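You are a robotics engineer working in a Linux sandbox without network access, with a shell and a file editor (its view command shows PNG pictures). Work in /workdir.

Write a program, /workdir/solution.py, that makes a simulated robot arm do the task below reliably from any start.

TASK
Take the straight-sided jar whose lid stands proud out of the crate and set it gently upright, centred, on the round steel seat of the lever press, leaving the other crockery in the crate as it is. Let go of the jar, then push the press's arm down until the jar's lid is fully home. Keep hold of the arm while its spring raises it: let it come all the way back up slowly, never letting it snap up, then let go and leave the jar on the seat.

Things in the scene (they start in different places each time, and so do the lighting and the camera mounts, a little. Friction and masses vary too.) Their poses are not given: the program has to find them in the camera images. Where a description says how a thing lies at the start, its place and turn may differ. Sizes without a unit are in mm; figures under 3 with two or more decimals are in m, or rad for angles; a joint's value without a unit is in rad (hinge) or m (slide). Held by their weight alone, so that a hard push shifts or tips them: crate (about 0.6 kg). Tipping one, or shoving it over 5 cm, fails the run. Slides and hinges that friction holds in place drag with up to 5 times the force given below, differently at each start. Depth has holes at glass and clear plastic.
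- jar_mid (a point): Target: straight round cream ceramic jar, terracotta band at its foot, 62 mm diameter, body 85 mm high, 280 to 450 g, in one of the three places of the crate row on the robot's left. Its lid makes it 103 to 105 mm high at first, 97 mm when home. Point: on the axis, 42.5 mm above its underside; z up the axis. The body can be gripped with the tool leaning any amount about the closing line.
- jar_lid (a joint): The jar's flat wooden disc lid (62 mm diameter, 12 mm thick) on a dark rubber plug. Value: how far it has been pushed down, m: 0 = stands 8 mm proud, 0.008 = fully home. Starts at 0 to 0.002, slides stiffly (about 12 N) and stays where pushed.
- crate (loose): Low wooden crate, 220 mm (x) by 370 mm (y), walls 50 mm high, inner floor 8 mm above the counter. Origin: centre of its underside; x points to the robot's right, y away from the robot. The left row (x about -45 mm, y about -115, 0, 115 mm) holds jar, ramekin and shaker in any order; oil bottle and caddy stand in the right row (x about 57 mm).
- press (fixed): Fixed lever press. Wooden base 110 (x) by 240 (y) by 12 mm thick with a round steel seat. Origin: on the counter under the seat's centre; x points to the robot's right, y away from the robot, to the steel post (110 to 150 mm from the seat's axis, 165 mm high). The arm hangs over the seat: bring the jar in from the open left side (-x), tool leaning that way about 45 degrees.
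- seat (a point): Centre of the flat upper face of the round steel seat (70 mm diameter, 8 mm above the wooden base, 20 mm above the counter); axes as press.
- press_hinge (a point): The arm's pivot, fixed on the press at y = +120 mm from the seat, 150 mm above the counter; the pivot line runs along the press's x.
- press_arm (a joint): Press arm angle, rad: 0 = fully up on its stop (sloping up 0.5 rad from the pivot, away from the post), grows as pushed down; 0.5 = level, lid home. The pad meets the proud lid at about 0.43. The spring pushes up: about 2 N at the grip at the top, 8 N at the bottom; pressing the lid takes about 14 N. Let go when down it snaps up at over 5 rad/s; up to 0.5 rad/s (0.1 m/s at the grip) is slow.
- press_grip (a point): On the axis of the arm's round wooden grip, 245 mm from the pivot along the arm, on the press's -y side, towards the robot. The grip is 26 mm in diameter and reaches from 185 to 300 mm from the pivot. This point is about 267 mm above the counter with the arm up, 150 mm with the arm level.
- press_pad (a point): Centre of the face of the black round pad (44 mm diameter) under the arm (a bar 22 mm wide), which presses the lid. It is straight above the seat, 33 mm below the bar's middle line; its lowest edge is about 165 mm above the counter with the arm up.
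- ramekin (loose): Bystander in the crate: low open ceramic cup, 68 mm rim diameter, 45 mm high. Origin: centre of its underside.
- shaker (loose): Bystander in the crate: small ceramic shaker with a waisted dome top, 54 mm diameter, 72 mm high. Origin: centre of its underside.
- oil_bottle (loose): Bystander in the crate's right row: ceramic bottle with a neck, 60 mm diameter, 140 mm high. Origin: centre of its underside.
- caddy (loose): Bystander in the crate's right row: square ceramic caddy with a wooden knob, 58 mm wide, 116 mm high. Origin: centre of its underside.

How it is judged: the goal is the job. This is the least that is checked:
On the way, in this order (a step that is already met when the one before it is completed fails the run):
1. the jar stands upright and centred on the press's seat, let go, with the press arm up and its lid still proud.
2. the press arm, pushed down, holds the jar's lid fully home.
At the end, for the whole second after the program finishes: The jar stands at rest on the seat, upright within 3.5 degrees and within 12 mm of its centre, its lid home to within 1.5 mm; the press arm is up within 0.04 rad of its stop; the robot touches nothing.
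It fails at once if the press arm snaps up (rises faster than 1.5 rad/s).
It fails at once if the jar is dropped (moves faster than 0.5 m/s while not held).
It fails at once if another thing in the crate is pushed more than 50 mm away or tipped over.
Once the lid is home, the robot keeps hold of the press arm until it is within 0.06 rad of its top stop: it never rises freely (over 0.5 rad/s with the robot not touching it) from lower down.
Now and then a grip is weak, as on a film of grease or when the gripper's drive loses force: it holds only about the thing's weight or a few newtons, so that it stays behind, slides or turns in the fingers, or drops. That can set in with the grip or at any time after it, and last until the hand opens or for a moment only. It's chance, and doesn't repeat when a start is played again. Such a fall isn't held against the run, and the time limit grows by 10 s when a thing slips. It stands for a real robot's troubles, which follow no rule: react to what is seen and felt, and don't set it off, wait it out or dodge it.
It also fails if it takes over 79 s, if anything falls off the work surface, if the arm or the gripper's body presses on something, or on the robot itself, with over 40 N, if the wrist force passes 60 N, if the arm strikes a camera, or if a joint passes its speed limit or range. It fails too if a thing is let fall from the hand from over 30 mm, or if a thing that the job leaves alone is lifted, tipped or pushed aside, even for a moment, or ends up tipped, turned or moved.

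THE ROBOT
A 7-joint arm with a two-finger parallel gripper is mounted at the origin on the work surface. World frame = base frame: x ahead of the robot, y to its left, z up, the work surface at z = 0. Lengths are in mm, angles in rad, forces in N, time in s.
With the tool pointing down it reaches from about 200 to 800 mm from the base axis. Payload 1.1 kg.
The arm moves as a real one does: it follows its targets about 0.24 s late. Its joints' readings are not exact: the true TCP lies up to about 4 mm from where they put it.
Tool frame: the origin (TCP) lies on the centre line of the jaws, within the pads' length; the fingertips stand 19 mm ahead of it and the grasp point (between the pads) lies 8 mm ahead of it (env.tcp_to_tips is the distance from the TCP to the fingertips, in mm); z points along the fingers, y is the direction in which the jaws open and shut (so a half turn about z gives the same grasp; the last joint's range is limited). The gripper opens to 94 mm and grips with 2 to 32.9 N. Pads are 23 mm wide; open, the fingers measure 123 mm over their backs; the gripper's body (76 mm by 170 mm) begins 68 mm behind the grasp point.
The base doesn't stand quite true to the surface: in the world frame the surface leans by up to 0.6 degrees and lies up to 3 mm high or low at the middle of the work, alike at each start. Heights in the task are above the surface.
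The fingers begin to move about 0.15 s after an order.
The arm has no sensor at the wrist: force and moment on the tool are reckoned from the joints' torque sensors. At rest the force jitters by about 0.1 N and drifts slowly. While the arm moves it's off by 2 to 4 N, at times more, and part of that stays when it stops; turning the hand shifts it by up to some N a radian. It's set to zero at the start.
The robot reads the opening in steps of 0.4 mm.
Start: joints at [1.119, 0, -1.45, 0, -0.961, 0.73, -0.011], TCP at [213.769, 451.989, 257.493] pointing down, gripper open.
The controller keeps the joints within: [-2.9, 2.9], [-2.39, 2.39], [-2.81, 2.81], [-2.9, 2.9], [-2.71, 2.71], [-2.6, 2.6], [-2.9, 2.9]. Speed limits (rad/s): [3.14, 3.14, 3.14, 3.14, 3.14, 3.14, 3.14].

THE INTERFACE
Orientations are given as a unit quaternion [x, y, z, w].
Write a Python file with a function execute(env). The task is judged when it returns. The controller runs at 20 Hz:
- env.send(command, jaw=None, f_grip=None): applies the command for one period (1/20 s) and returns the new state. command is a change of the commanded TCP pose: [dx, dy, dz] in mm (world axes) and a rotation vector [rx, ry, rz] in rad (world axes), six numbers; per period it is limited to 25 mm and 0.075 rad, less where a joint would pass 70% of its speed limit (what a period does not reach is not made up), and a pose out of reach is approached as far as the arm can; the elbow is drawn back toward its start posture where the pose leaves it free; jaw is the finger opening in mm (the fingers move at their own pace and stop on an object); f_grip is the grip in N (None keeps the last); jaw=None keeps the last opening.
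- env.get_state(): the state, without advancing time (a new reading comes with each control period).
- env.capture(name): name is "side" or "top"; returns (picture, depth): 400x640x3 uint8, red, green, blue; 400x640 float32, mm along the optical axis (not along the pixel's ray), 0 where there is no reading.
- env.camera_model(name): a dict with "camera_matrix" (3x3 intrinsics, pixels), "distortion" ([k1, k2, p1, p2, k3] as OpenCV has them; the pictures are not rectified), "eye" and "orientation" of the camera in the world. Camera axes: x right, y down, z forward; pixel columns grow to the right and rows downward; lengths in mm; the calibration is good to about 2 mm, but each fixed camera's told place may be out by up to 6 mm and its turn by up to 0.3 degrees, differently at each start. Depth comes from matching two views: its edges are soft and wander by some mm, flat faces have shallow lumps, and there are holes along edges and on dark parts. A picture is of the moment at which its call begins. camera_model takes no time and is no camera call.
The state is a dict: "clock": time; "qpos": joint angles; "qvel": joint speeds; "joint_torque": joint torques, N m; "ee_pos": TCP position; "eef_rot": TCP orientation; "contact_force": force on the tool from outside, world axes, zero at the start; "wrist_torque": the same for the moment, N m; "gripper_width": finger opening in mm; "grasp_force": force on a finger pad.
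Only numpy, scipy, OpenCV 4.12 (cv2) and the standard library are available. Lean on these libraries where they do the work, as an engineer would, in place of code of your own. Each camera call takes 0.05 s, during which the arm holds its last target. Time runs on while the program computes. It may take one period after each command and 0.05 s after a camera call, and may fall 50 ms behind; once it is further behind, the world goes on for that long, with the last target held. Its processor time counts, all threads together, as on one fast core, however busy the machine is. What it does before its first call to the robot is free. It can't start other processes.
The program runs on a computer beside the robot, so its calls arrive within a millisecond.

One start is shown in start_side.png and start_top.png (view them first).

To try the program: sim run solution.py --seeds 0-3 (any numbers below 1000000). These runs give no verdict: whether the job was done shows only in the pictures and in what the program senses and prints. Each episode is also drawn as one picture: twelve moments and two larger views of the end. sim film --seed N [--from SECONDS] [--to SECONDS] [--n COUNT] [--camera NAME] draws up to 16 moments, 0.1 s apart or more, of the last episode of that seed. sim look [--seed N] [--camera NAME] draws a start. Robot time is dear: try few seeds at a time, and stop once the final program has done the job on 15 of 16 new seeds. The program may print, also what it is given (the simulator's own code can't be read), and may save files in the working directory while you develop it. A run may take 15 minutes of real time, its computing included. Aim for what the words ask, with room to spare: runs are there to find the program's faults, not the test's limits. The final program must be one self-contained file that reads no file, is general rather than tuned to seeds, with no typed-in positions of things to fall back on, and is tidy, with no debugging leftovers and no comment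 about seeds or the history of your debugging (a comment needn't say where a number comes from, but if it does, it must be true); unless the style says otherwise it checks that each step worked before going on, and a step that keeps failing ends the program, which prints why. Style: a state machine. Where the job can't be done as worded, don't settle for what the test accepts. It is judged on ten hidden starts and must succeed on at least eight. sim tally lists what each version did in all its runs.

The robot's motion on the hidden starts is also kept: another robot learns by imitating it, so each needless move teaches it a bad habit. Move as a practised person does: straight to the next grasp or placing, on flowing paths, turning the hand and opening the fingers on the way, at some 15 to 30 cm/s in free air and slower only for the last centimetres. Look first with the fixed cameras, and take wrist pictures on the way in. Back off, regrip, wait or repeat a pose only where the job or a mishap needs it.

View /workdir/start_side.png

View /workdir/start_top.png

```bash
cd /workdir; ls -la; sim --help; sim run --help; sim look --help; sim film --help; nproc; python3 -V
```

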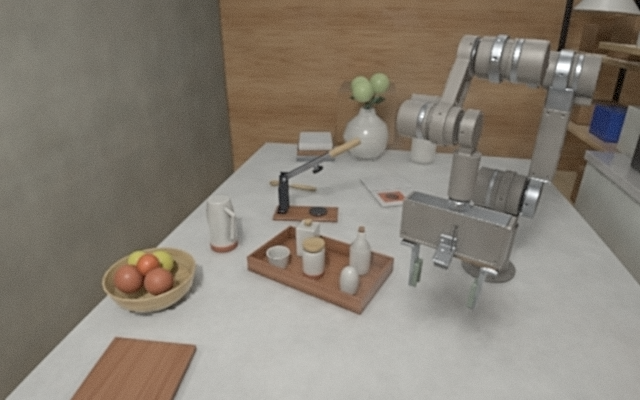

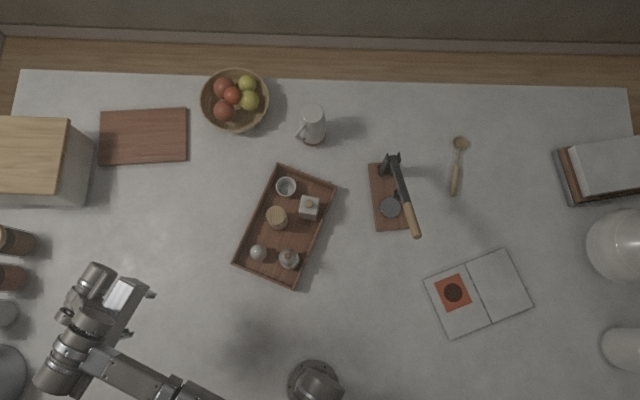

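```text
total 660
drwxr-xr-x  3 agent agent   4096 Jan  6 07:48 .
drwxr-xr-x 23 root  root    4096 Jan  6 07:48 ..
drwxr-xr-x  2 agent agent   4096 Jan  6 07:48 pics
-rw-r--r--  1 agent agent 356970 Jan  1  1970 start_side.png
-rw-r--r--  1 agent agent 302407 Jan  1  1970 start_top.png
usage: sim [-h] {run,look,film,tally} ...

positional arguments:
  {run,look,film,tally}

options:
  -h, --help            show this help message and exit
usage: sim run [-h] [--seeds SEEDS] [--film] program

positional arguments:
  program

options:
  -h, --help     show this help message and exit
  --seeds SEEDS
  --film
usage: sim look [-h] [--seed SEED] [--camera CAMERA]

options:
  -h, --help       show this help message and exit
  --seed SEED
  --camera CAMERA
usage: sim film [-h] [--seed SEED] [--from START] [--to STOP] [--n N]
                [--camera CAMERA]

options:
  -h, --help       show this help message and exit
  --seed SEED
  --from START
  --to STOP
  --n N
  --camera CAMERA
4
Python 3.13.15
```

```bash
cd /workdir; mkdir -p data; cat > grab.py <<'E'
import numpy as np, pickle, time, os
def execute(env):
    d={}
    for c in ('top','side'):
        d[c]=[env.capture(c) for _ in range(3)]
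        d[c+'_m']=env.camera_model(c)
    d['s']=env.get_state()
    n=len(os.listdir('/workdir/data'))
    pickle.dump(d,open('/workdir/data/g_%d.pkl'%time.time_ns(),'wb'))
    print(d['s'],d['top_m'],d['side_m'],env.tcp_to_tips,[a for a in dir(env) if a[0]!='_'])
E
time sim run grab.py --seeds 0-1; ls data pics; sim tally
```

```text
seed 0: ran (1.6 s)
  peaks (forces smoothed over 0.04 s; joint_speed as a share of its limit): {'wrist_N': 0.02, 'joint_speed': 0.0}
  printed:
    {'clock': 0.3, 'qpos': array([ 1.11848484e+00,  9.83802715e-04, -1.45152832e+00,  9.94694199e-05,
           -9.61308882e-01,  7.29618094e-01, -1.04996915e-02]), 'qvel': array([ 0.00063535,  0.00043458,  0.00041824, -0.00119952, -0.00123936,
            0.00017136, -0.00018729]), 'joint_torque': array([ 2.32016846e-02, -2.17367867e+01,  2.20339861e+01, -3.89257350e-01,
            1.41322124e+00, -4.31357899e-02,  1.35713088e-02]), 'ee_pos': array([213.56287622, 451.63331637, 256.67035236]), 'eef_rot': array([-5.34991689e-01,  8.44856815e-01, -4.43698943e-04, -8.11115220e-04]), 'contact_force': array([-0.08408707, -0.07822553, -0.03626003]), 'wrist_torque': array([-0.01745808,  0.01394905, -0.00836362]), 'grasp_force': 0.0, 'gripper_width': 94.11599999999999} {'camera_matrix': array([[395.80390563,   0.        , 315.36166277],
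           [  0.        , 395.80390563, 209.31641718],
           [  0.        ,   0.        ,   1.        ]]), 'distortion': array([0.01933765, 0.        , 0.        , 0.        , 0.        ]), 'eye': array([ 273.68923299,   22.6883536 , 1285.18580371]), 'orientation': array([-0.69448297,  0.71117038, -0.08026942,  0.07407365])} {'camera_matrix': array([[385.87076443,   0.        , 320.26823958],
           [  0.        , 385.87076443, 204.51950677],
           [  0.        ,   0.        ,   1.        ]]), 'distortion': array([-0.09166059,  0.        ,  0.        ,  0.        ,  0.        ]), 'eye': array([ 335.21822382, 1029.92894432,  662.04642595]), 'orientation': array([-0.08837444,  0.84148886, -0.53137307,  0.04158263])} 19.0 ['IKError', 'camera_model', 'capture', 'get_state', 'send', 'tcp_to_tips']
seed 1: ran (1.6 s)
  peaks (forces smoothed over 0.04 s; joint_speed as a share of its limit): {'wrist_N': 0.02, 'joint_speed': 0.0}
  printed:
    {'clock': 0.3, 'qpos': array([ 1.11850325e+00,  9.67477362e-04, -1.45152330e+00,  8.73060011e-05,
           -9.61329126e-01,  7.29609294e-01, -1.05093479e-02]), 'qvel': array([-1.61974914e-04, -8.16752175e-05,  8.11475893e-04,  2.35966915e-04,
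           -1.44137391e-03,  5.95985109e-04,  3.63754704e-04]), 'joint_torque': array([-7.33723055e-02, -2.17966887e+01,  2.19947179e+01, -5.26982475e-01,
            1.38378154e+00, -5.16492733e-02, -3.13908032e-03]), 'ee_pos': array([213.55716194, 451.63208268, 256.67943365]), 'eef_rot': array([-5.35002936e-01,  8.44849698e-01, -4.46233168e-04, -8.03725815e-04]), 'contact_force': array([-0.06169106, -0.01166139, -0.03836869]), 'wrist_torque': array([ 0.00541598, -0.00318911, -0.00668129]), 'grasp_force': 0.0, 'gripper_width': 94.11599999999999} {'camera_matrix': array([[395.80390563,   0.        , 315.36166277],
           [  0.        , 395.80390563, 209.31641718],
           [  0.        ,   0.        ,   1.        ]]), 'distortion': array([0.01933765, 0.        , 0.        , 0.        , 0.        ]), 'eye': array([ 256.28364368,   33.43613751, 1306.2397452 ]), 'orientation': array([-0.68873198,  0.71615588, -0.08096263,  0.07882935])} {'camera_matrix': array([[385.87076443,   0.        , 320.26823958],
           [  0.        , 385.87076443, 204.51950677],
           [  0.        ,   0.        ,   1.        ]]), 'distortion': array([-0.09166059,  0.        ,  0.        ,  0.        ,  0.        ]), 'eye': array([ 334.85340999, 1044.37735189,  676.3469325 ]), 'orientation': array([-0.06909462,  0.84561751, -0.52681035,  0.05126218])} 19.0 ['IKError', 'camera_model', 'capture', 'get_state', 'send', 'tcp_to_tips']
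2 run
data:
g_1799221879215728741.pkl
g_1799221879233452810.pkl

pics:
version 1, grab.py: 2 runs, on seeds 0-1; peak wrist force 0 N, highest fall 0 mm, largest shift of a thing to be left alone 0 mm
The program as it stands hasn't run.

real	0m3.646s
user	0m0.029s
sys	0m0.000s
```

```bash
cd /workdir; sed -i '/print(/d' grab.py; sim run grab.py --seeds 2-11 | tail -3; python3 -c "
import glob,pickle,cv2,numpy as np
fs=sorted(glob.glob('data/g_*'))
D=[pickle.load(open(f,'rb')) for f in fs]
t=[cv2.resize(d['top'][0][0][80:340,180:520,::-1],None,fx=1.4,fy=1.4) for d in D]
cv2.imwrite('a.png',np.vstack([np.hstack(t[i:i+4]) for i in (0,4,8)]))
t=[cv2.resize(d['side'][0][0][110:340,180:480,::-1],None,fx=1.6,fy=1.6) for d in D]
cv2.imwrite('b.png',np.vstack([np.hstack(t[i:i+4]) for i in (0,4,8)]))
"; ls pics; python3 -c "import matplotlib"
```

View /workdir/a.png

View /workdir/b.png

```text
seed 11: ran (1.6 s)
  peaks (forces smoothed over 0.04 s; joint_speed as a share of its limit): {'wrist_N': 0.02, 'joint_speed': 0.0}
10 run
Traceback (most recent call last):
  File "<string>", line 1, in <module>
    import matplotlib
ModuleNotFoundError: No module named 'matplotlib'
```

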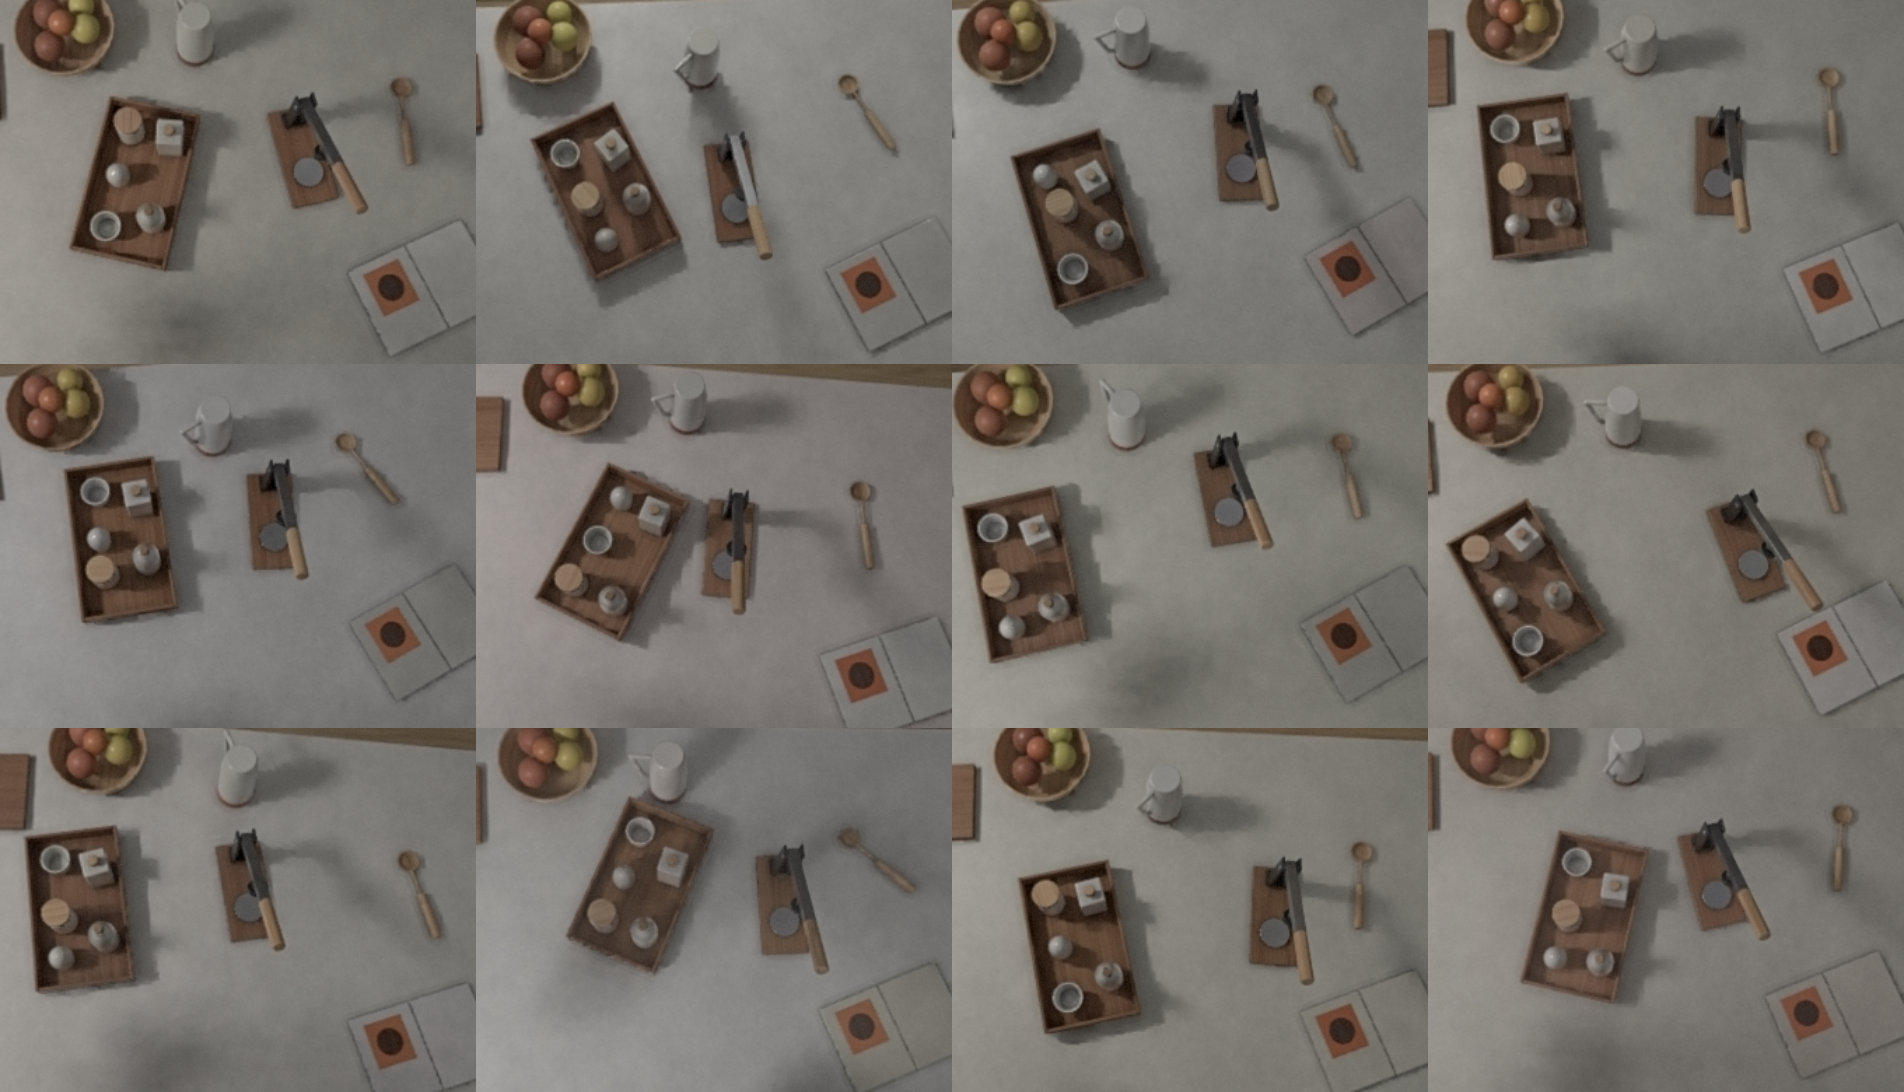

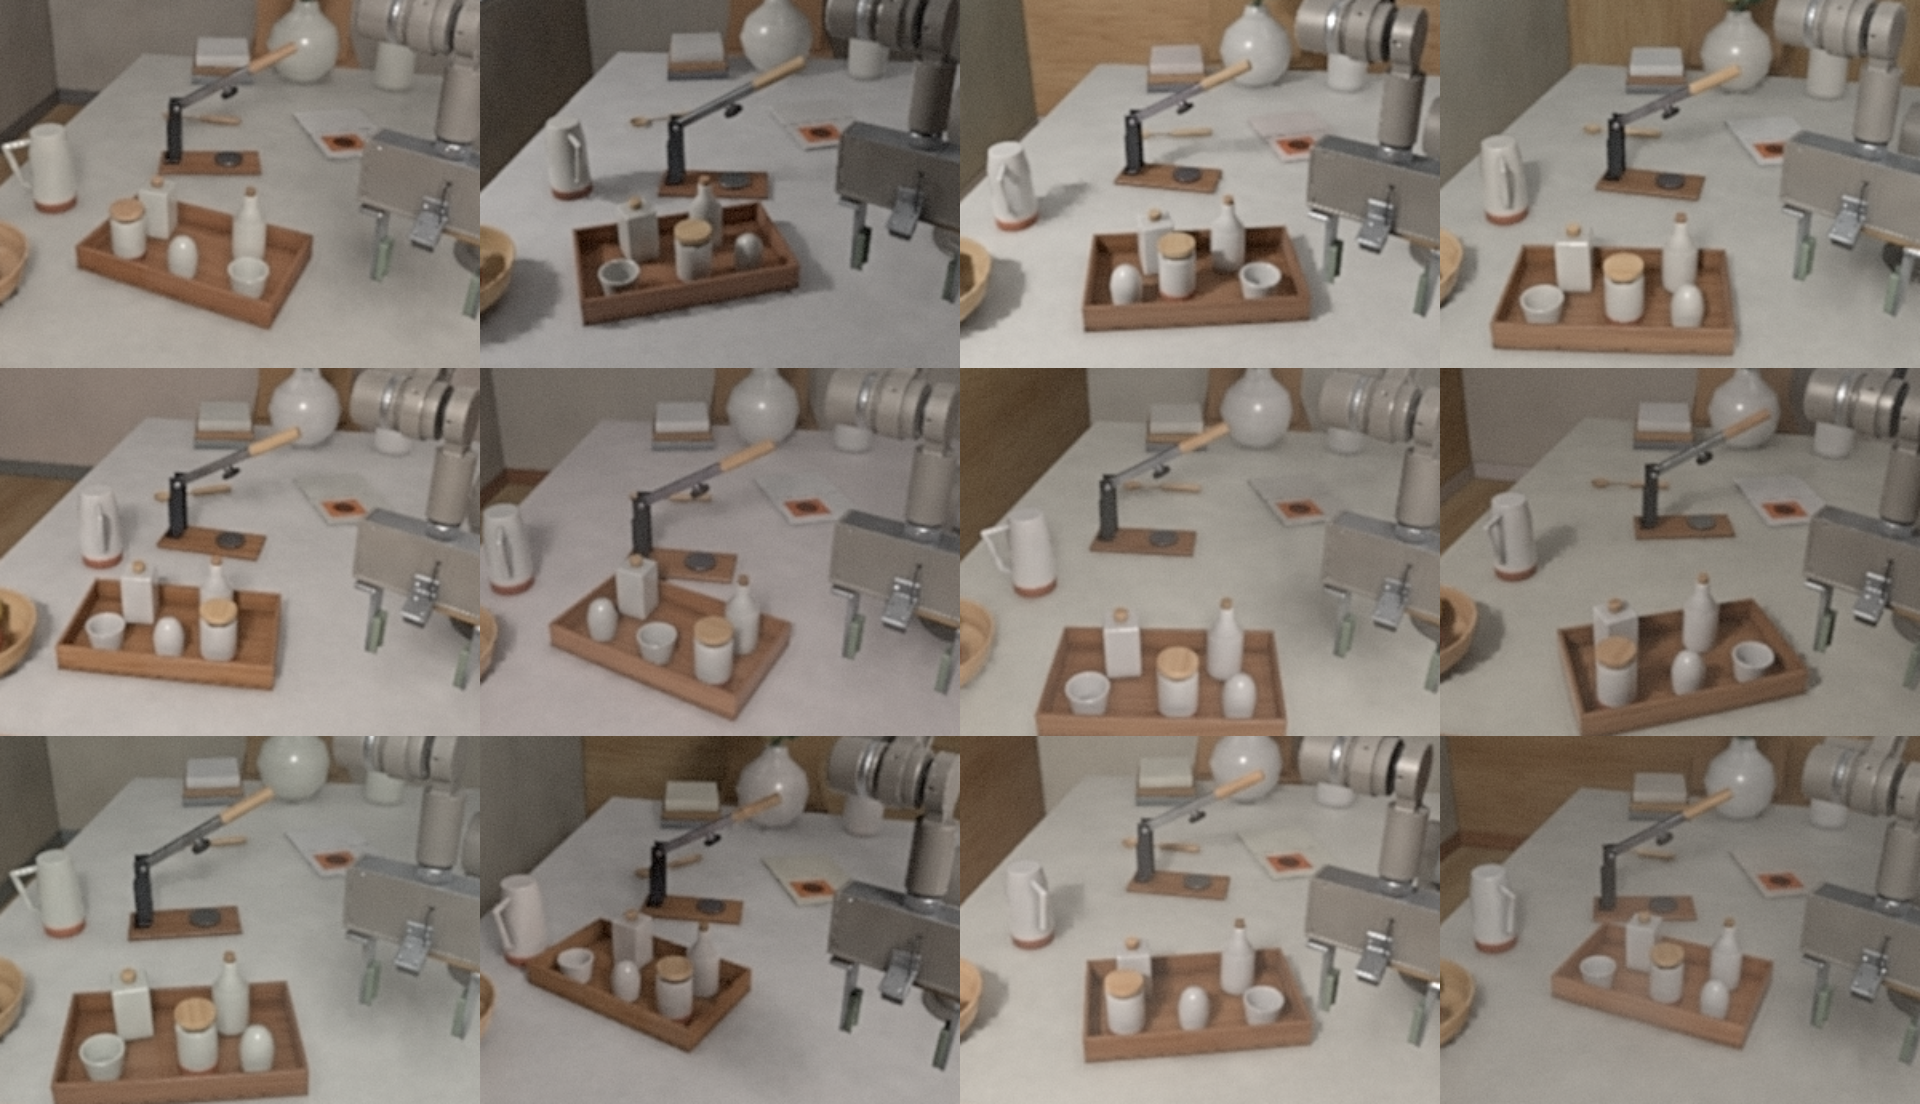

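```bash
cd /workdir; cat > dev.py <<'E'
import glob,pickle,cv2,numpy as np
from scipy.spatial.transform import Rotation as R
def load(): return [pickle.load(open(f,'rb')) for f in sorted(glob.glob('/workdir/data/g_*'))]
def cloud(depth,m):
    v,u=np.mgrid[:400,:640]
    n=cv2.undistortPoints(np.stack([u,v],-1).reshape(-1,1,2).astype(np.float32),m['camera_matrix'],m['distortion']).reshape(400,640,2)
    r=np.dstack([n,np.ones((400,640))])
    return (r*depth[...,None])@R.from_quat(m['orientation']).as_matrix().T+m['eye']
E
python3 -c "
from dev import *
D=load()
rows=[]
for i in (0,5):
  d=D[i];r=[]
  for c,sl in (('top',np.s_[120:300,220:460]),('side',np.s_[125:305,200:440])):
    P=cloud(d[c][0][1],d[c+'_m']); z=P[...,2]
    im=cv2.applyColorMap(np.clip((z+15)/200*255,0,255).astype('u1'),cv2.COLORMAP_TURBO); im[d[c][0][1]==0]=0
    r+=[cv2.resize(im[sl],None,fx=2,fy=2,interpolation=0),cv2.resize(d[c][0][0][sl][...,::-1],None,fx=2,fy=2,interpolation=0)]
    a,b=d[c][0][1],d[c][1][1];k=(a>0)&(b>0);print(np.std((a-b)[k]),np.median(abs(a-b)[k]),np.std(d[c][0][0].astype(float)-d[c][1][0]))
    k=(a>0)&(abs(z)<15)&(P[...,0]>150)&(P[...,0]<700)&(abs(P[...,1])<400)
    A=np.c_[P[k][:,:2]-[450,0],np.ones(k.sum())];co=np.linalg.lstsq(A,z[k],rcond=None)[0];print(co,np.std(A@co-z[k]))
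  rows.append(np.hstack(r))
cv2.imwrite('a.png',np.vstack(rows))
"; sim look --seed 5 --camera side; sim look --seed 5 --camera foo
```

View /workdir/a.png

```text
6.3568177 2.9589844 2.285986052068131
[ 4.50152857e-05 -5.61537325e-03  4.98033048e+00] 3.685773999684854
11.777876 3.3781738 3.987499164128869
[ 3.43739687e-04 -9.46282803e-03 -2.88855394e+00] 4.551052615544341
6.61291 3.1032715 2.32920098022553
[ 1.05283077e-03 -6.92127472e-03 -1.29318577e+00] 4.6639660761869886
10.354659 3.402649 4.204403848186029
[ 0.00273372 -0.00712764 -2.38663915] 4.732350421285117
picture: /workdir/pics/look_1.png
refused: cameras: side, top
```

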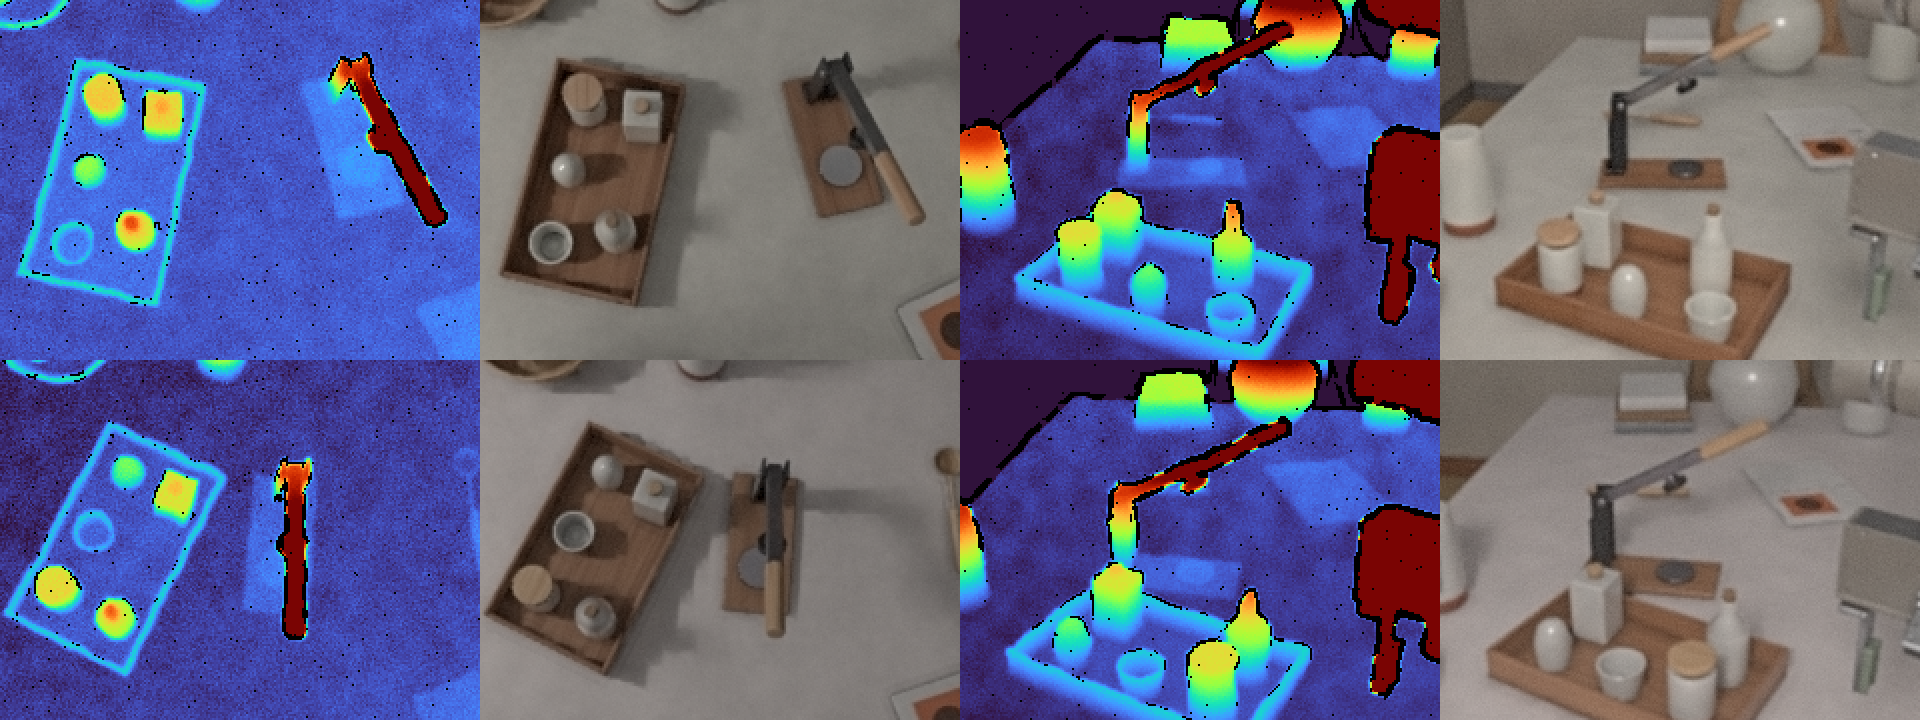

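```bash
cd /workdir; cat > probe.py <<'E'
import numpy as np, pickle
from scipy.spatial.transform import Rotation as R
def execute(env):
    s=env.get_state(); p=s['ee_pos'].copy(); r=R.from_quat(s['eef_rot']); log=[]; pics=[]
    def go(p1,r1,T,jaw=None,shot=True):
        nonlocal p,r
        n=int(T*20); p0=p.copy(); r0=r; w=(r1*r0.inv()).as_rotvec()
        for i in range(1,n+13):
            u=min(1,i/n); u=u*u*(3-2*u)
            pn=p0+(np.array(p1)-p0)*u; rn=R.from_rotvec(w*u)*r0
            s=env.send(np.r_[pn-p,(rn*r.inv()).as_rotvec()],jaw=jaw); p,r=pn,rn
            log.append((s,p.copy(),r.as_quat()))
        print(np.round(s['ee_pos']-p,1),np.round((R.from_quat(s['eef_rot'])*r.inv()).as_rotvec(),3),np.round(s['qpos'],2),np.round(s['contact_force'],1))
        if shot: pics.append((s,[env.capture('side') for _ in range(2)],env.capture('top')))
    def tool(y,z):
        y=np.array(y,float);z=np.array(z,float);y/=np.linalg.norm(y);z/=np.linalg.norm(z)
        return R.from_matrix(np.c_[np.cross(y,z),y,z])
    go([300,640,380],tool([-1,0,0],[0,.5,-.86]),2)
    go([300,640,380],tool([-1,0,0],[0,.5,-.86]),1,jaw=26)
    go([300,640,380],tool([0,.86,.5],[0,.5,-.86]),2,jaw=94)
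    go([450,200,330],tool([-1,0,0],[0,-1,-1]),3.5)
    go([400,200,200],tool([-1,0,0],[0,-1,-1]),1.5)
    go([400,0,360],tool([-1,0,0],[0,-1,-1]),2)
    go([380,-100,380],tool([0,1,-1],[0,-1,-1]),2.5)
    go([380,-100,380],tool([0,1,0],[-.5,0,-1]),2.5)
    pickle.dump((log,pics,env.camera_model('side'),env.camera_model('top')),open('/workdir/data/probe.pkl','wb'))
E
sed -i 's/go(\[400,200,200\]/go([400,200,260]/' probe.py
sim run probe.py --seeds 0; python3 -c "
from dev import *
log,pics,ms,mt=pickle.load(open('data/probe.pkl','rb'))
t=[np.mean([q[0] for q in p[1]],0).astype('u1')[...,::-1] for p in pics]+[pics[-2][2][0][...,::-1]]
cv2.imwrite('a.png',np.vstack([np.hstack(t[i:i+3]) for i in (0,3,6)]))
"
```

View /workdir/a.png

```text
seed 0: ran (24.3 s)
  peaks (forces smoothed over 0.04 s; joint_speed as a share of its limit): {'wrist_N': 0.53, 'joint_speed': 0.37}
  printed:
    [0.1 0.2 0.8] [ 0.002 -0.    -0.   ] [ 0.98  0.2  -1.12  0.29 -0.72  0.66 -0.58] [-3.4 -0.6  0.2]
    [0.3 0.4 0.9] [ 0.002 -0.    -0.   ] [ 0.98  0.2  -1.12  0.29 -0.72  0.66 -0.58] [-3.3 -0.6  0.2]
    [1.7 1.1 2.2] [ 0.003 -0.002 -0.002] [ 0.98  0.2  -1.12  0.29 -0.71  0.67  0.99] [ 1.8 -1.9  0.1]
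    [0.1 0.5 0.8] [ 0.002  0.    -0.   ] [ 0.82  0.33 -1.14 -0.64 -1.01  1.18 -0.99] [-3.9 -0.4 -4.9]
    [0.3 0.3 1. ] [ 0.002 -0.     0.   ] [ 0.87  0.26 -1.35 -0.56 -1.06  1.05 -0.84] [-3.  -1.8 -2.6]
    [0.2 0.5 0.6] [0.002 0.    0.   ] [ 0.61 -0.1  -1.54 -0.73 -1.17  0.92 -1.21] [-3.6  0.5 -3.9]
    [0.4 0.4 0.8] [-0.    -0.001  0.002] [ 0.44 -0.27 -1.65 -0.79 -1.19  0.82  0.18] [ 3.7 -2.1 -1.9]
    [-0.5  0.5  1.1] [ 0. -0. -0.] [-0.18  0.11 -1.11 -0.12 -1.17  1.2  -0.24] [ 3.3 -3.  -2.9]
seed 0 drawn, picture: /workdir/pics/film_13_0.png
1 run
```

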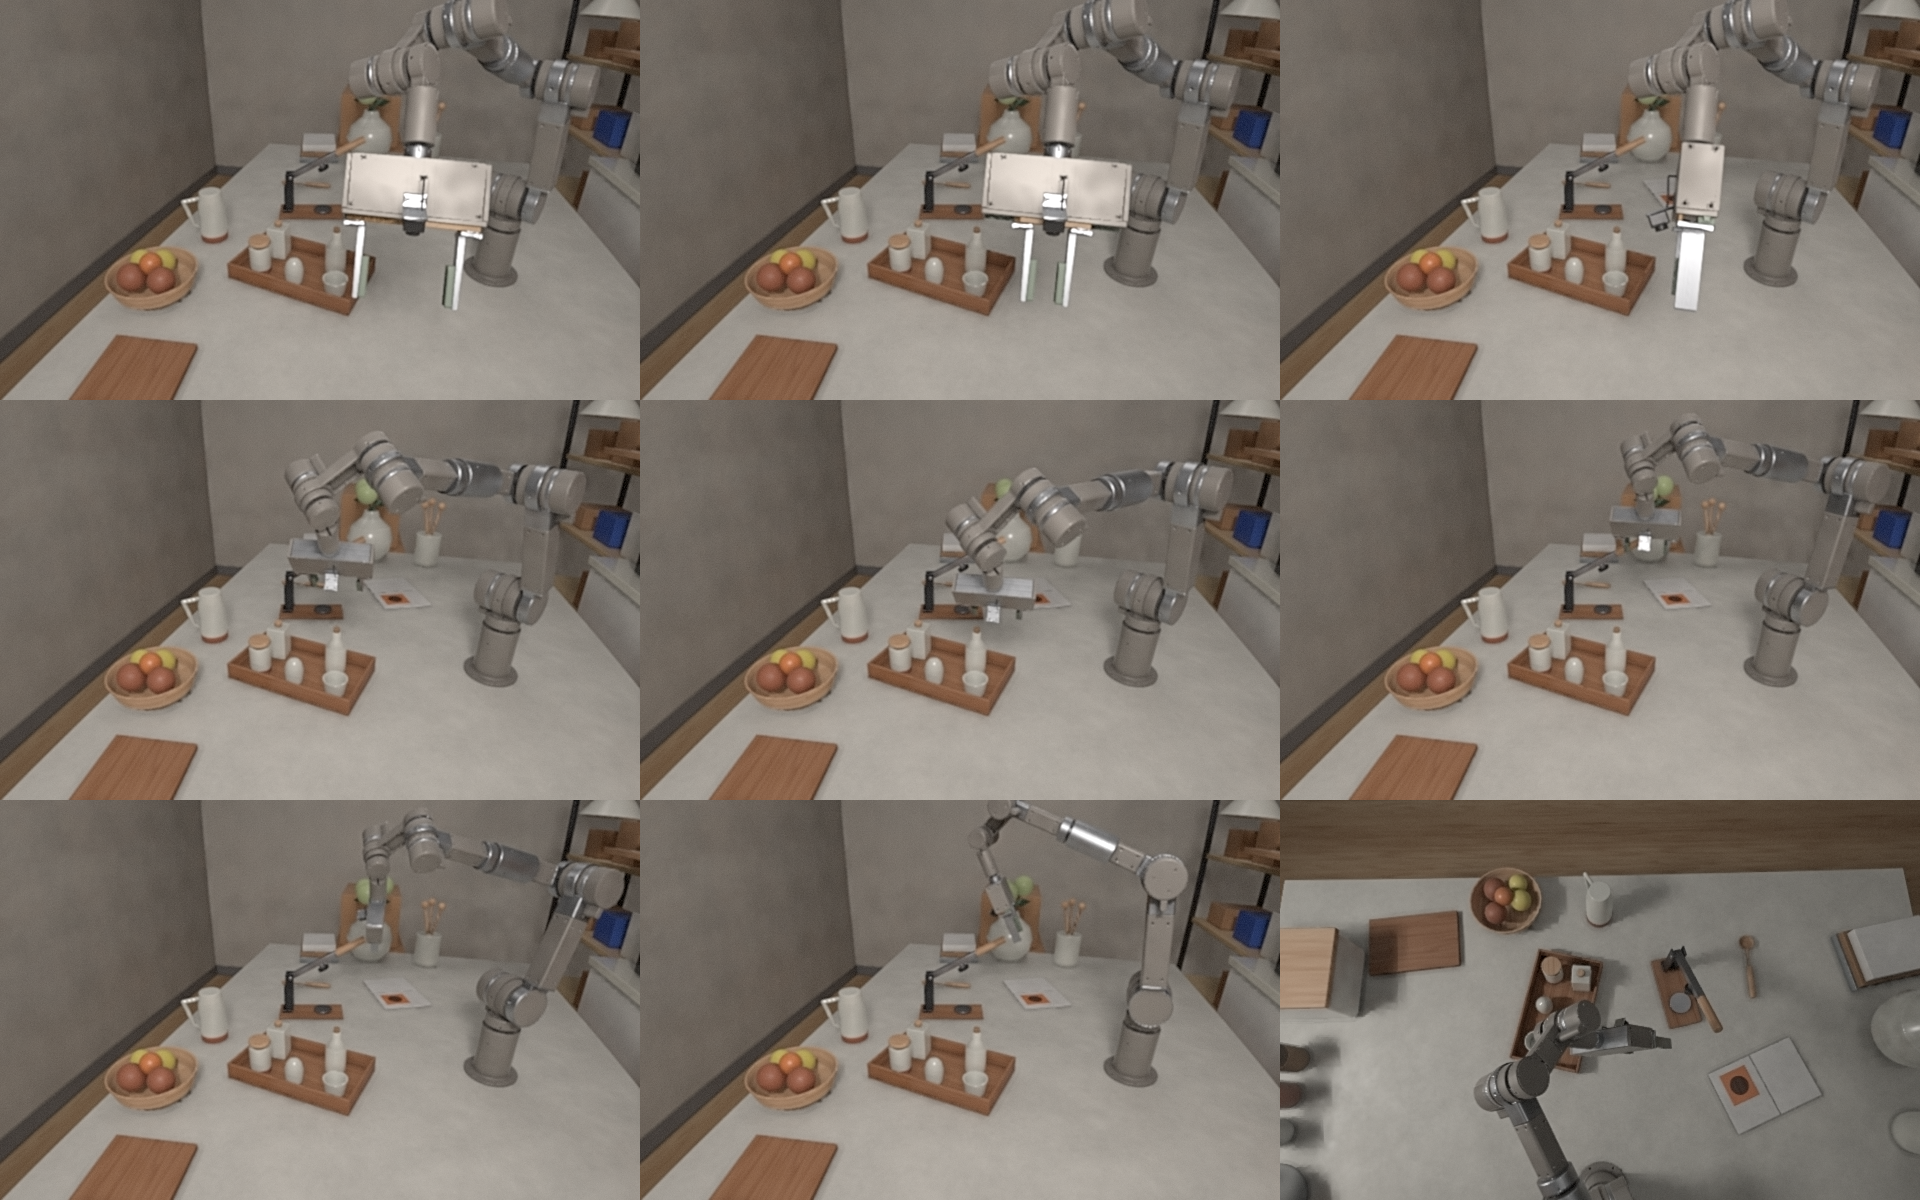

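```bash
cd /workdir; python3 -c "
from dev import *
log,pics,ms,mt=pickle.load(open('data/probe.pkl','rb'))
out=[]
for k,ax in ((0,1),(1,1),(2,0)):
  s,sd,_=pics[k]; im=np.mean([q[0] for q in sd],0).astype('u1')[...,::-1]
  Rt=R.from_quat(s['eef_rot']);Rc=R.from_quat(ms['orientation'])
  a,z=np.meshgrid(np.arange(-100,100,1/3),np.arange(-190,40,1/3))
  P=np.zeros(a.shape+(3,));P[...,ax]=a;P[...,2]=z
  pc=Rc.inv().apply(Rt.apply(P.reshape(-1,3))+s['ee_pos']-ms['eye'])
  uv=cv2.projectPoints(pc,np.zeros(3),np.zeros(3),ms['camera_matrix'],ms['distortion'])[0].reshape(a.shape+(2,)).astype('f4')
  w=cv2.remap(im,uv,None,cv2.INTER_CUBIC)
  for g in range(0,600,60): w[:,g]=(0,0,255) if g==300 else (0,150,0)
  for g in range(30,690,60): w[g]=(0,0,255) if g==570 else (0,150,0)
  out.append(w)
  Q=Rt.inv().apply((cloud(sd[0][1],ms)-s['ee_pos']).reshape(-1,3))
  Q=Q[(abs(Q[:,0])<110)&(abs(Q[:,1])<110)&(Q[:,2]>-260)&(Q[:,2]<30)]
  print(k)
  for z0 in range(-250,30,15):
    q=Q[(Q[:,2]>=z0)&(Q[:,2]<z0+15)]
    if len(q)>5: print(z0,np.percentile(q[:,0],[1,99]).round(),np.percentile(q[:,1],[1,99]).round())
cv2.imwrite('a.png',np.hstack(out))
for i in range(0,52,3): s,p,q=log[i];print(i,(p-log[0][1]).round(1),(s['ee_pos']-log[0][1]).round(1),s['contact_force'].round(1))
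print([round(l[0]['gripper_width']) for l in log[52:80]])
"
```

View /workdir/a.png

```text
0
-250 [-17.  56.] [-90.  16.]
-235 [-19.  25.] [-20.  19.]
-220 [-18.  23.] [-20.  19.]
-205 [-19.  18.] [-20.  17.]
-190 [-19.  36.] [-20.  19.]
-175 [-18.  74.] [-20.  76.]
-160 [-20.  28.] [-84.  85.]
-145 [-21. -15.] [-83.  80.]
-130 [-26. -15.] [-83.  81.]
-115 [-27. -13.] [-83.  82.]
-100 [-29. -13.] [-84.  81.]
-85 [-52.  39.] [-84.  81.]
-70 [-49.  46.] [-81.  88.]
-55 [-11.  55.] [-63.  75.]
-40 [-12.  72.] [-63.  73.]
-25 [-11.  54.] [-64.  69.]
-10 [-11.  35.] [-63.  68.]
5 [-11.  41.] [-60.  69.]
20 [-10.  66.] [-61.  63.]
1
-250 [-17.  56.] [-91.  16.]
-235 [-18.  10.] [-20.  15.]
-220 [-19.  21.] [-20.  19.]
-205 [-18.   5.] [-20.  17.]
-190 [-19.  44.] [-20.  20.]
-175 [-18.  77.] [-34.  41.]
-160 [-20.  33.] [-83.  84.]
-145 [-21. -15.] [-83.  81.]
-130 [-26.  -8.] [-83.  81.]
-115 [-27. -15.] [-83.  81.]
-100 [-29. -12.] [-83.  82.]
-85 [-52.  39.] [-83.  83.]
-70 [-49.  80.] [-45.  47.]
-55 [-10.  73.] [-28.  40.]
-40 [-11.  42.] [-27.  30.]
-25 [-11.  69.] [-28.  27.]
-10 [-11.  50.] [-28.  29.]
5 [-11.  26.] [-27.  27.]
20 [-10.  89.] [-27.  39.]
2
-250 [-89.  10.] [-56.  17.]
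-235 [-20.  16.] [-4. 19.]
-220 [-20.  21.] [-37.  18.]
-205 [-21.  16.] [-5. 18.]
-190 [-20.  20.] [-30.  18.]
-175 [-21.  41.] [-80.  35.]
-160 [-22.  24.] [ 9. 83.]
-145 [-23.  21.] [-21.  84.]
-130 [-24.  20.] [-0. 84.]
-115 [-24.  20.] [-12.  84.]
-100 [-28.  20.] [-26.  84.]
-85 [-50.  20.] [-32.  84.]
-70 [-48.  16.] [-81.  81.]
-55 [-12.  12.] [-64.  63.]
-40 [-11.  15.] [-81.  62.]
-25 [-11.  10.] [-71.  62.]
-10 [-11.  10.] [-59.  62.]
5 [-11.  13.] [-77.  62.]
20 [-10.  26.] [-90.  60.]
0 [0. 0. 0.] [-0.2 -0.3 -0.2] [ 0. -0. -0.]
3 [2.3 4.9 3.2] [-0.2 -0.4 -0.2] [-0.1 -0.  -0.3]
6 [ 6.9 14.9  9.8] [0.9 1.9 2.8] [-1.2 -1.5 -0.6]
9 [13.3 29.1 19. ] [ 3.5 10.9 10.1] [-0.9 -1.1 -1.6]
12 [21.3 46.4 30.4] [ 9.4 22.8 17.2] [-0.7 -0.4  0.3]
15 [30.3 66.  43.2] [16.9 38.1 25.9] [-1.3  0.2 -0.6]
18 [39.8 86.8 56.8] [25.2 56.  37.3] [-1.5 -1.1 -0.2]
21 [ 49.5 107.9  70.6] [34.2 75.8 50.3] [-1.6 -0.6 -0.4]
24 [ 58.9 128.4  84.1] [43.6 96.5 63.8] [-1.9 -1.5  1.1]
27 [ 67.6 147.3  96.4] [ 52.9 117.1  77.3] [-2.   1.3 -0.5]
30 [ 75.1 163.7 107.2] [ 61.9 136.6  90.1] [-2.7 -0.4  0.5]
33 [ 81.  176.6 115.6] [ 70.1 154.1 101.6] [-3.6 -0.9  1. ]
36 [ 84.9 185.  121.1] [ 76.9 168.6 111.2] [-2.2 -1.1  1.1]
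39 [ 86.3 188.  123.1] [ 82.1 179.3 118.1] [-2.7  0.1  0.2]
42 [ 86.3 188.  123.1] [ 85.1 185.1 121.7] [-3.3  0.1 -0.3]
45 [ 86.3 188.  123.1] [ 86.  187.2 123.2] [-4.3  0.3  0.8]
48 [ 86.3 188.  123.1] [ 86.3 187.9 123.8] [-3.8 -0.3  0.3]
51 [ 86.3 188.  123.1] [ 86.4 188.2 123.9] [-3.4 -0.6  0.2]
[94, 94, 94, 90, 81, 72, 62, 52, 42, 32, 28, 27, 26, 26, 26, 26, 26, 26, 26, 26, 26, 26, 26, 26, 26, 26, 26, 26]
```

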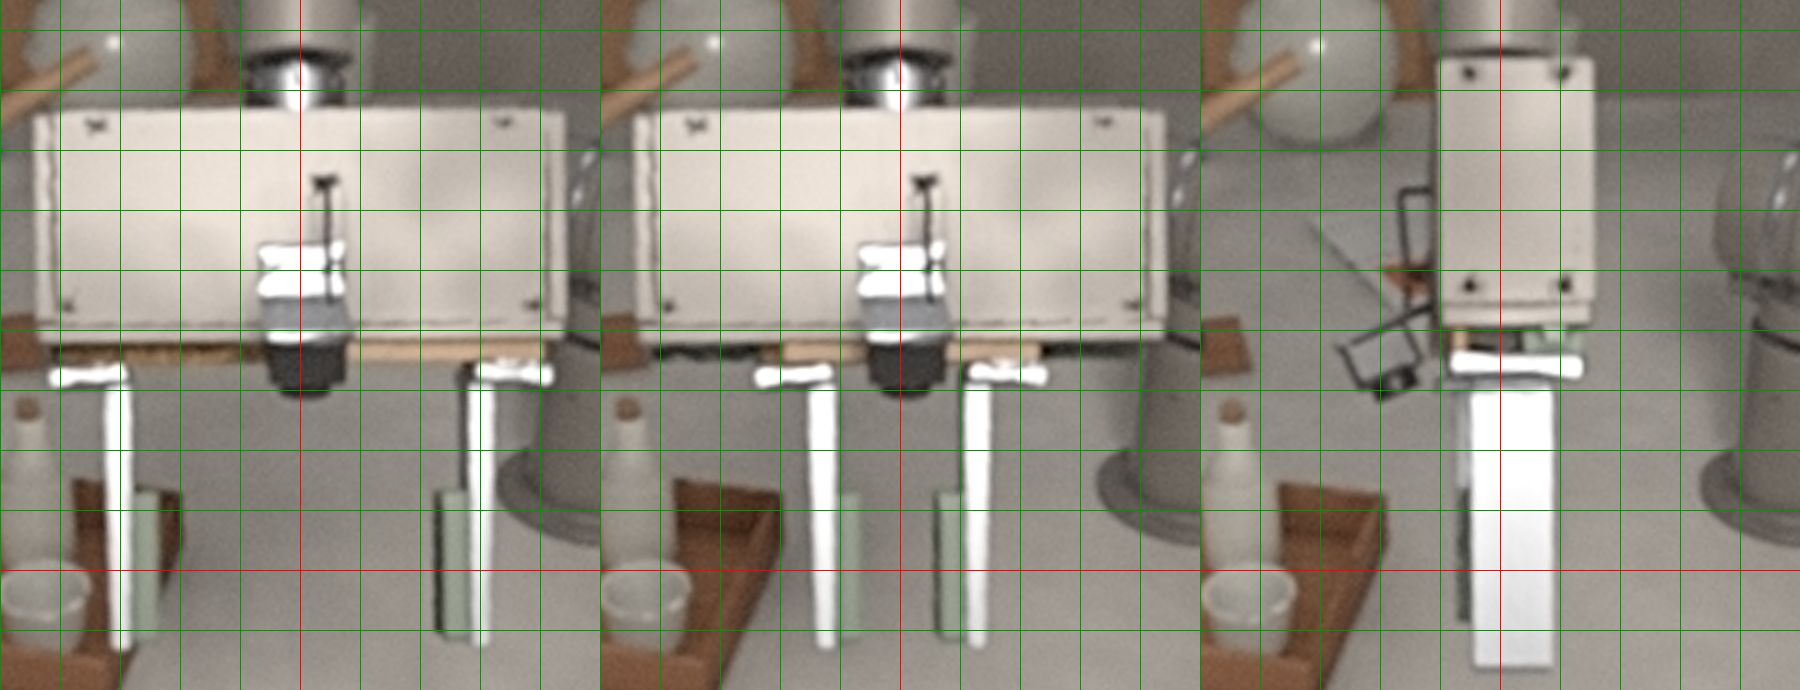

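```bash
cd /workdir; cat > per.py <<'E'
import cv2, numpy as np
from scipy.spatial.transform import Rotation
UP=np.array([0.,0.,1.])
class Camera:
    def __init__(s,m):
        s.K,s.dist=np.array(m['camera_matrix']),np.array(m['distortion'])
        s.eye=np.array(m['eye'],float); s.rot=Rotation.from_quat(m['orientation']).as_matrix()
        v,u=np.mgrid[:400,:640].astype('f4')
        n=cv2.undistortPoints(np.dstack([u,v]).reshape(-1,1,2),s.K,s.dist).reshape(400,640,2)
        s.rays=np.dstack([n,np.ones((400,640),'f4')])
    def cloud(s,d):
        return (s.rays*d[...,None])@s.rot.T+s.eye
    def level(s,d):
        p=s.cloud(d)[::4,::4][d[::4,::4]>0]
        p=p[(np.hypot(p[:,0],p[:,1])<800)&(p[:,0]>100)&(abs(p[:,2])<25)]
        A=np.c_[p[:,:2],np.ones(len(p))]; k=np.ones(len(p),bool)
        for tol in (12,8,6,6):
            c=np.linalg.lstsq(A[k],p[k,2],rcond=None)[0]; k=abs(A@c-p[:,2])<tol
        T=Rotation.from_rotvec([c[1],-c[0],0]).as_matrix()
        s.rot=T.T@s.rot; s.eye=T.T@(s.eye-c[2]*UP); return c
    def pixels(s,p):
        q=(p-s.eye)@s.rot; n=q[...,:2]/q[...,2:]; r2=(n*n).sum(-1,keepdims=True)
        return (n*(1+s.dist[0]*r2+s.dist[1]*r2**2)*np.diag(s.K)[:2]+s.K[:2,2]).astype('f4')
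class View:
    def __init__(s,cam,shots):
        s.cam=cam; s.rgb=np.mean([a for a,_ in shots],0,dtype='f4')
        ds=np.array([d for _,d in shots]); n=(ds>0).sum(0); s.d=ds.sum(0)/np.maximum(n,1); s.ok=n>0
        s.P=cam.cloud(s.d); s.h=np.where(s.ok,s.P[...,2],np.nan).astype('f4')
    def disc(s,c,r,th,search=14):
        n=int(r+search+6); g=np.arange(-n,n+1.); X,Y=np.meshgrid(g,g)
        uv=s.cam.pixels(np.dstack([X+c[0],Y+c[1],np.full_like(X,c[2]-th/2)]))
        im=np.log(cv2.remap(s.rgb,uv,None,cv2.INTER_CUBIC).clip(0)+8)
        lum=im.mean(2,keepdims=True); f=cv2.GaussianBlur(np.dstack([lum*.5,(im-lum)*2]),(0,0),1.5)
        gx,gy=cv2.Sobel(f,-1,1,0)/8,cv2.Sobel(f,-1,0,1)/8
        hid=cv2.dilate((cv2.remap(s.h,uv,None,cv2.INTER_NEAREST)>c[2]+30).astype('u1'),np.ones((7,7)))
        xx,xy,yy=(gx*gx).sum(2),(gx*gy).sum(2),(gy*gy).sum(2)
        w=(1-hid)/np.sqrt((xx+yy+.02**2)*(xx+yy+.002**2))
        rr=np.hypot(X,Y)+1e-6; ring=np.exp(-.5*((rr-r)/1.2)**2); ring/=ring.sum()
        k=slice(search,-search); c2,s2=(X*X-Y*Y)/rr**2,2*X*Y/rr**2
        sc=sum(cv2.matchTemplate((a*w).astype('f4'),(b*ring)[k,k].astype('f4'),cv2.TM_CCORR) for a,b in((xx-yy,c2),(2*xy,s2)))
        j,i=np.unravel_index(sc.argmax(),sc.shape)
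        return np.array([c[0]+i-search,c[1]+j-search,c[2]]),sc.max()
def blobs(mask,m):
    n,l,st,_=cv2.connectedComponentsWithStats(mask.astype('u1'))
    return [l==i for i in range(1,n) if st[i,4]>=m]
def lever(v):
    out=[]
    for b in blobs((v.h>170)&(v.h<330),80):
        p=v.P[b]; c=np.median(p,0); u,sv,vt=np.linalg.svd(p-p.mean(0),full_matrices=False); sv/=np.sqrt(len(p))
        a=vt[0]*np.sign(vt[0,2])
        if 45<sv[0]<110 and sv[1]<16: out.append((p.mean(0),a,sv,p))
    return out
def lids(v):
    r,g,b=np.moveaxis(v.rgb,2,0); warm=(r-b)/(r+g+b+1)
    out=[]
    for m in blobs(cv2.morphologyEx(((abs(v.h-110)<15)&(warm>.08)).astype('u1'),cv2.MORPH_CLOSE,np.ones((3,3))),60):
        p=v.P[m&v.ok]; out.append((np.median(p,0).round(),np.sqrt(np.linalg.eigvalsh(np.cov(p.T))).round(1),np.median(v.rgb[m],0).round(),m.sum()))
    return out
E
cat > t1.py <<'E'
from dev import load
from per import *
np.set_printoptions(suppress=True,precision=3,linewidth=200)
for i,d in enumerate(load()):
    print('---',i)
    for c in('top','side'):
        cam=Camera(d[c+'_m']); co=cam.level(d[c][0][1]); v=View(cam,d[c])
        print(c,co[:2]*1000,(co@[450,0,1]).round(1))
        if c=='top':
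            for l in lever(v): print('  lever',l[0].round(),l[1],l[2])
            for l in lids(v): print('  lid',l)
E
python3 t1.py
```

```text
--- 0
top [-3.623 -7.898] 4.4
  lever [ 536. -275.  235.] [-0.854 -0.19   0.484] [74.385 13.291  8.05 ]
  lid (array([919., 313., 103.]), array([ 8.4, 30.2, 33.2]), array([117.,  79.,  61.], dtype=float32), np.int64(662))
  lid (array([673., 140., 109.]), array([ 3.4, 13.9, 15.6]), array([133., 110.,  90.], dtype=float32), np.int64(262))
side [-8.451 -7.153] -5.0
--- 1
top [-5.488 -3.56 ] 2.0
  lever [ 445. -141.  238.] [-0.87  -0.079  0.486] [75.304 14.341  7.583]
  lid (array([972., 268.,  96.]), array([2.1, 7.5, 8.5]), array([150., 142.,  90.], dtype=float32), np.int64(64))
  lid (array([905., 322., 102.]), array([ 7.9, 30.3, 33.1]), array([110.,  74.,  59.], dtype=float32), np.int64(655))
  lid (array([504., 201., 111.]), array([ 4.2, 14. , 15. ]), array([136., 117.,  96.], dtype=float32), np.int64(275))
side [ -5.193 -10.437] -0.4
--- 2
top [-5.526 -8.465] -1.2
  lever [ 518. -224.  236.] [-0.877  0.058  0.478] [77.442 14.487  7.283]
  lid (array([978., 255.,  98.]), array([1.9, 8.3, 9.9]), array([138., 122.,  79.], dtype=float32), np.int64(85))
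  lid (array([914., 311., 103.]), array([ 8.1, 31. , 33.8]), array([119.,  79.,  61.], dtype=float32), np.int64(668))
  lid (array([493., 193., 113.]), array([ 4.8, 14.5, 16. ]), array([126., 110.,  90.], dtype=float32), np.int64(306))
side [-3.758 -6.855] -0.9
--- 3
top [ -5.885 -12.147] 4.0
  lever [ 495. -201.  238.] [-0.875  0.007  0.485] [76.872 13.796  6.882]
  lid (array([977., 254.,  97.]), array([1.9, 7.1, 8.6]), array([141., 122.,  79.], dtype=float32), np.int64(62))
  lid (array([916., 306., 103.]), array([ 8.5, 31.6, 33.2]), array([116.,  80.,  60.], dtype=float32), np.int64(704))
  lid (array([517., 267., 111.]), array([ 4.3, 14.7, 15.4]), array([149., 128., 105.], dtype=float32), np.int64(289))
side [ -2.918 -14.057] 5.6
--- 4
top [-2.237 -8.05 ] 6.2
  lever [ 523. -191.  237.] [-0.872  0.047  0.487] [75.077 15.304  7.802]
  lid (array([983., 258.,  98.]), array([1.9, 7.9, 9. ]), array([130., 115.,  74.], dtype=float32), np.int64(74))
  lid (array([921., 313., 103.]), array([ 8.4, 30.6, 33.7]), array([116.,  78.,  60.], dtype=float32), np.int64(722))
  lid (array([500., 208., 111.]), array([ 3.9, 13.9, 15.5]), array([138., 117.,  95.], dtype=float32), np.int64(281))
side [ 1.577 -7.576] -2.1
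--- 5
top [-6.406 -9.115] -2.9
  lever [ 485. -119.  238.] [-0.88   0.01   0.475] [76.844 14.101  7.113]
  lid (array([973., 256.,  98.]), array([2. , 8.2, 9.3]), array([139., 123.,  79.], dtype=float32), np.int64(74))
  lid (array([911., 309., 102.]), array([ 8.3, 30.6, 33.4]), array([113.,  73.,  57.], dtype=float32), np.int64(643))
  lid (array([443., 231., 111.]), array([ 4. , 14.5, 14.9]), array([134., 113.,  93.], dtype=float32), np.int64(284))
side [-6.377 -7.044] -4.5
--- 6
top [-4.516 -8.828] 4.1
  lever [ 576. -218.  236.] [-0.87  -0.066  0.488] [75.542 14.987  7.495]
  lid (array([914., 309., 103.]), array([ 8.9, 29.6, 33.6]), array([117.,  80.,  61.], dtype=float32), np.int64(718))
  lid (array([478., 316., 111.]), array([ 3.9, 15.1, 15.2]), array([149., 127., 104.], dtype=float32), np.int64(321))
side [ -6.904 -11.521] 5.1
--- 7
top [-4.223 -9.08 ] 3.8
  lever [ 472. -309.  234.] [-0.839 -0.25   0.484] [74.457 14.996  8.065]
  lever [ 463. -872.  188.] [ 0.985 -0.171  0.027] [45.131 15.548  8.513]
  lid (array([982., 257.,  97.]), array([1.8, 7.8, 9.4]), array([136., 116.,  75.], dtype=float32), np.int64(71))
  lid (array([918., 313., 102.]), array([ 7.7, 30. , 34.3]), array([117.,  78.,  61.], dtype=float32), np.int64(663))
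  lid (array([754., 781., 110.]), array([ 1.4,  9.3, 10.6]), array([83., 72., 64.], dtype=float32), np.int64(76))
  lid (array([547., 326., 110.]), array([ 4.3, 13.8, 15.9]), array([142., 119.,  99.], dtype=float32), np.int64(277))
side [-7.102 -4.989] -9.8
--- 8
top [-1.051 -9.217] 4.8
  lever [ 536. -110.  236.] [-0.85  -0.229  0.474] [75.143 14.882  7.091]
  lid (array([910., 310., 103.]), array([ 8. , 30.4, 33.5]), array([121.,  80.,  61.], dtype=float32), np.int64(665))
  lid (array([491., 320., 111.]), array([ 4.5, 14.1, 15.7]), array([140., 118.,  96.], dtype=float32), np.int64(296))
side [-3.842 -8.358] 3.2
--- 9
top [ -2.31  -13.222] -0.4
  lever [ 504. -271.  235.] [-0.874 -0.071  0.481] [75.723 14.597  7.574]
  lid (array([911., 310., 102.]), array([ 8.5, 30.2, 32.5]), array([118.,  79.,  63.], dtype=float32), np.int64(677))
  lid (array([526., 145., 111.]), array([ 3.6, 13.7, 15.8]), array([119., 103.,  86.], dtype=float32), np.int64(280))
side [ -0.26  -10.729] 3.5
--- 10
top [-8.401 -9.826] 0.2
  lever [ 474. -282.  237.] [-0.882  0.006  0.471] [75.166 15.944  7.715]
  lid (array([907., 312., 102.]), array([ 7.8, 30.6, 33.9]), array([109.,  71.,  55.], dtype=float32), np.int64(673))
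  lid (array([968., 258.,  96.]), array([1.7, 7.9, 9. ]), array([137., 131.,  80.], dtype=float32), np.int64(67))
  lid (array([550., 246., 111.]), array([ 4.7, 14.3, 15.1]), array([142., 118.,  95.], dtype=float32), np.int64(264))
side [-6.091 -8.759] 3.6
--- 11
top [-4.739 -5.514] 3.5
  lever [ 535. -239.  235.] [-0.848 -0.226  0.479] [75.866 15.439  7.743]
  lid (array([912., 310., 102.]), array([ 7.6, 30.3, 33.7]), array([119.,  80.,  64.], dtype=float32), np.int64(750))
  lid (array([496., 119., 111.]), array([ 3.9, 14.4, 14.8]), array([135., 113.,  93.], dtype=float32), np.int64(277))
side [-6.822 -5.703] -4.9
```

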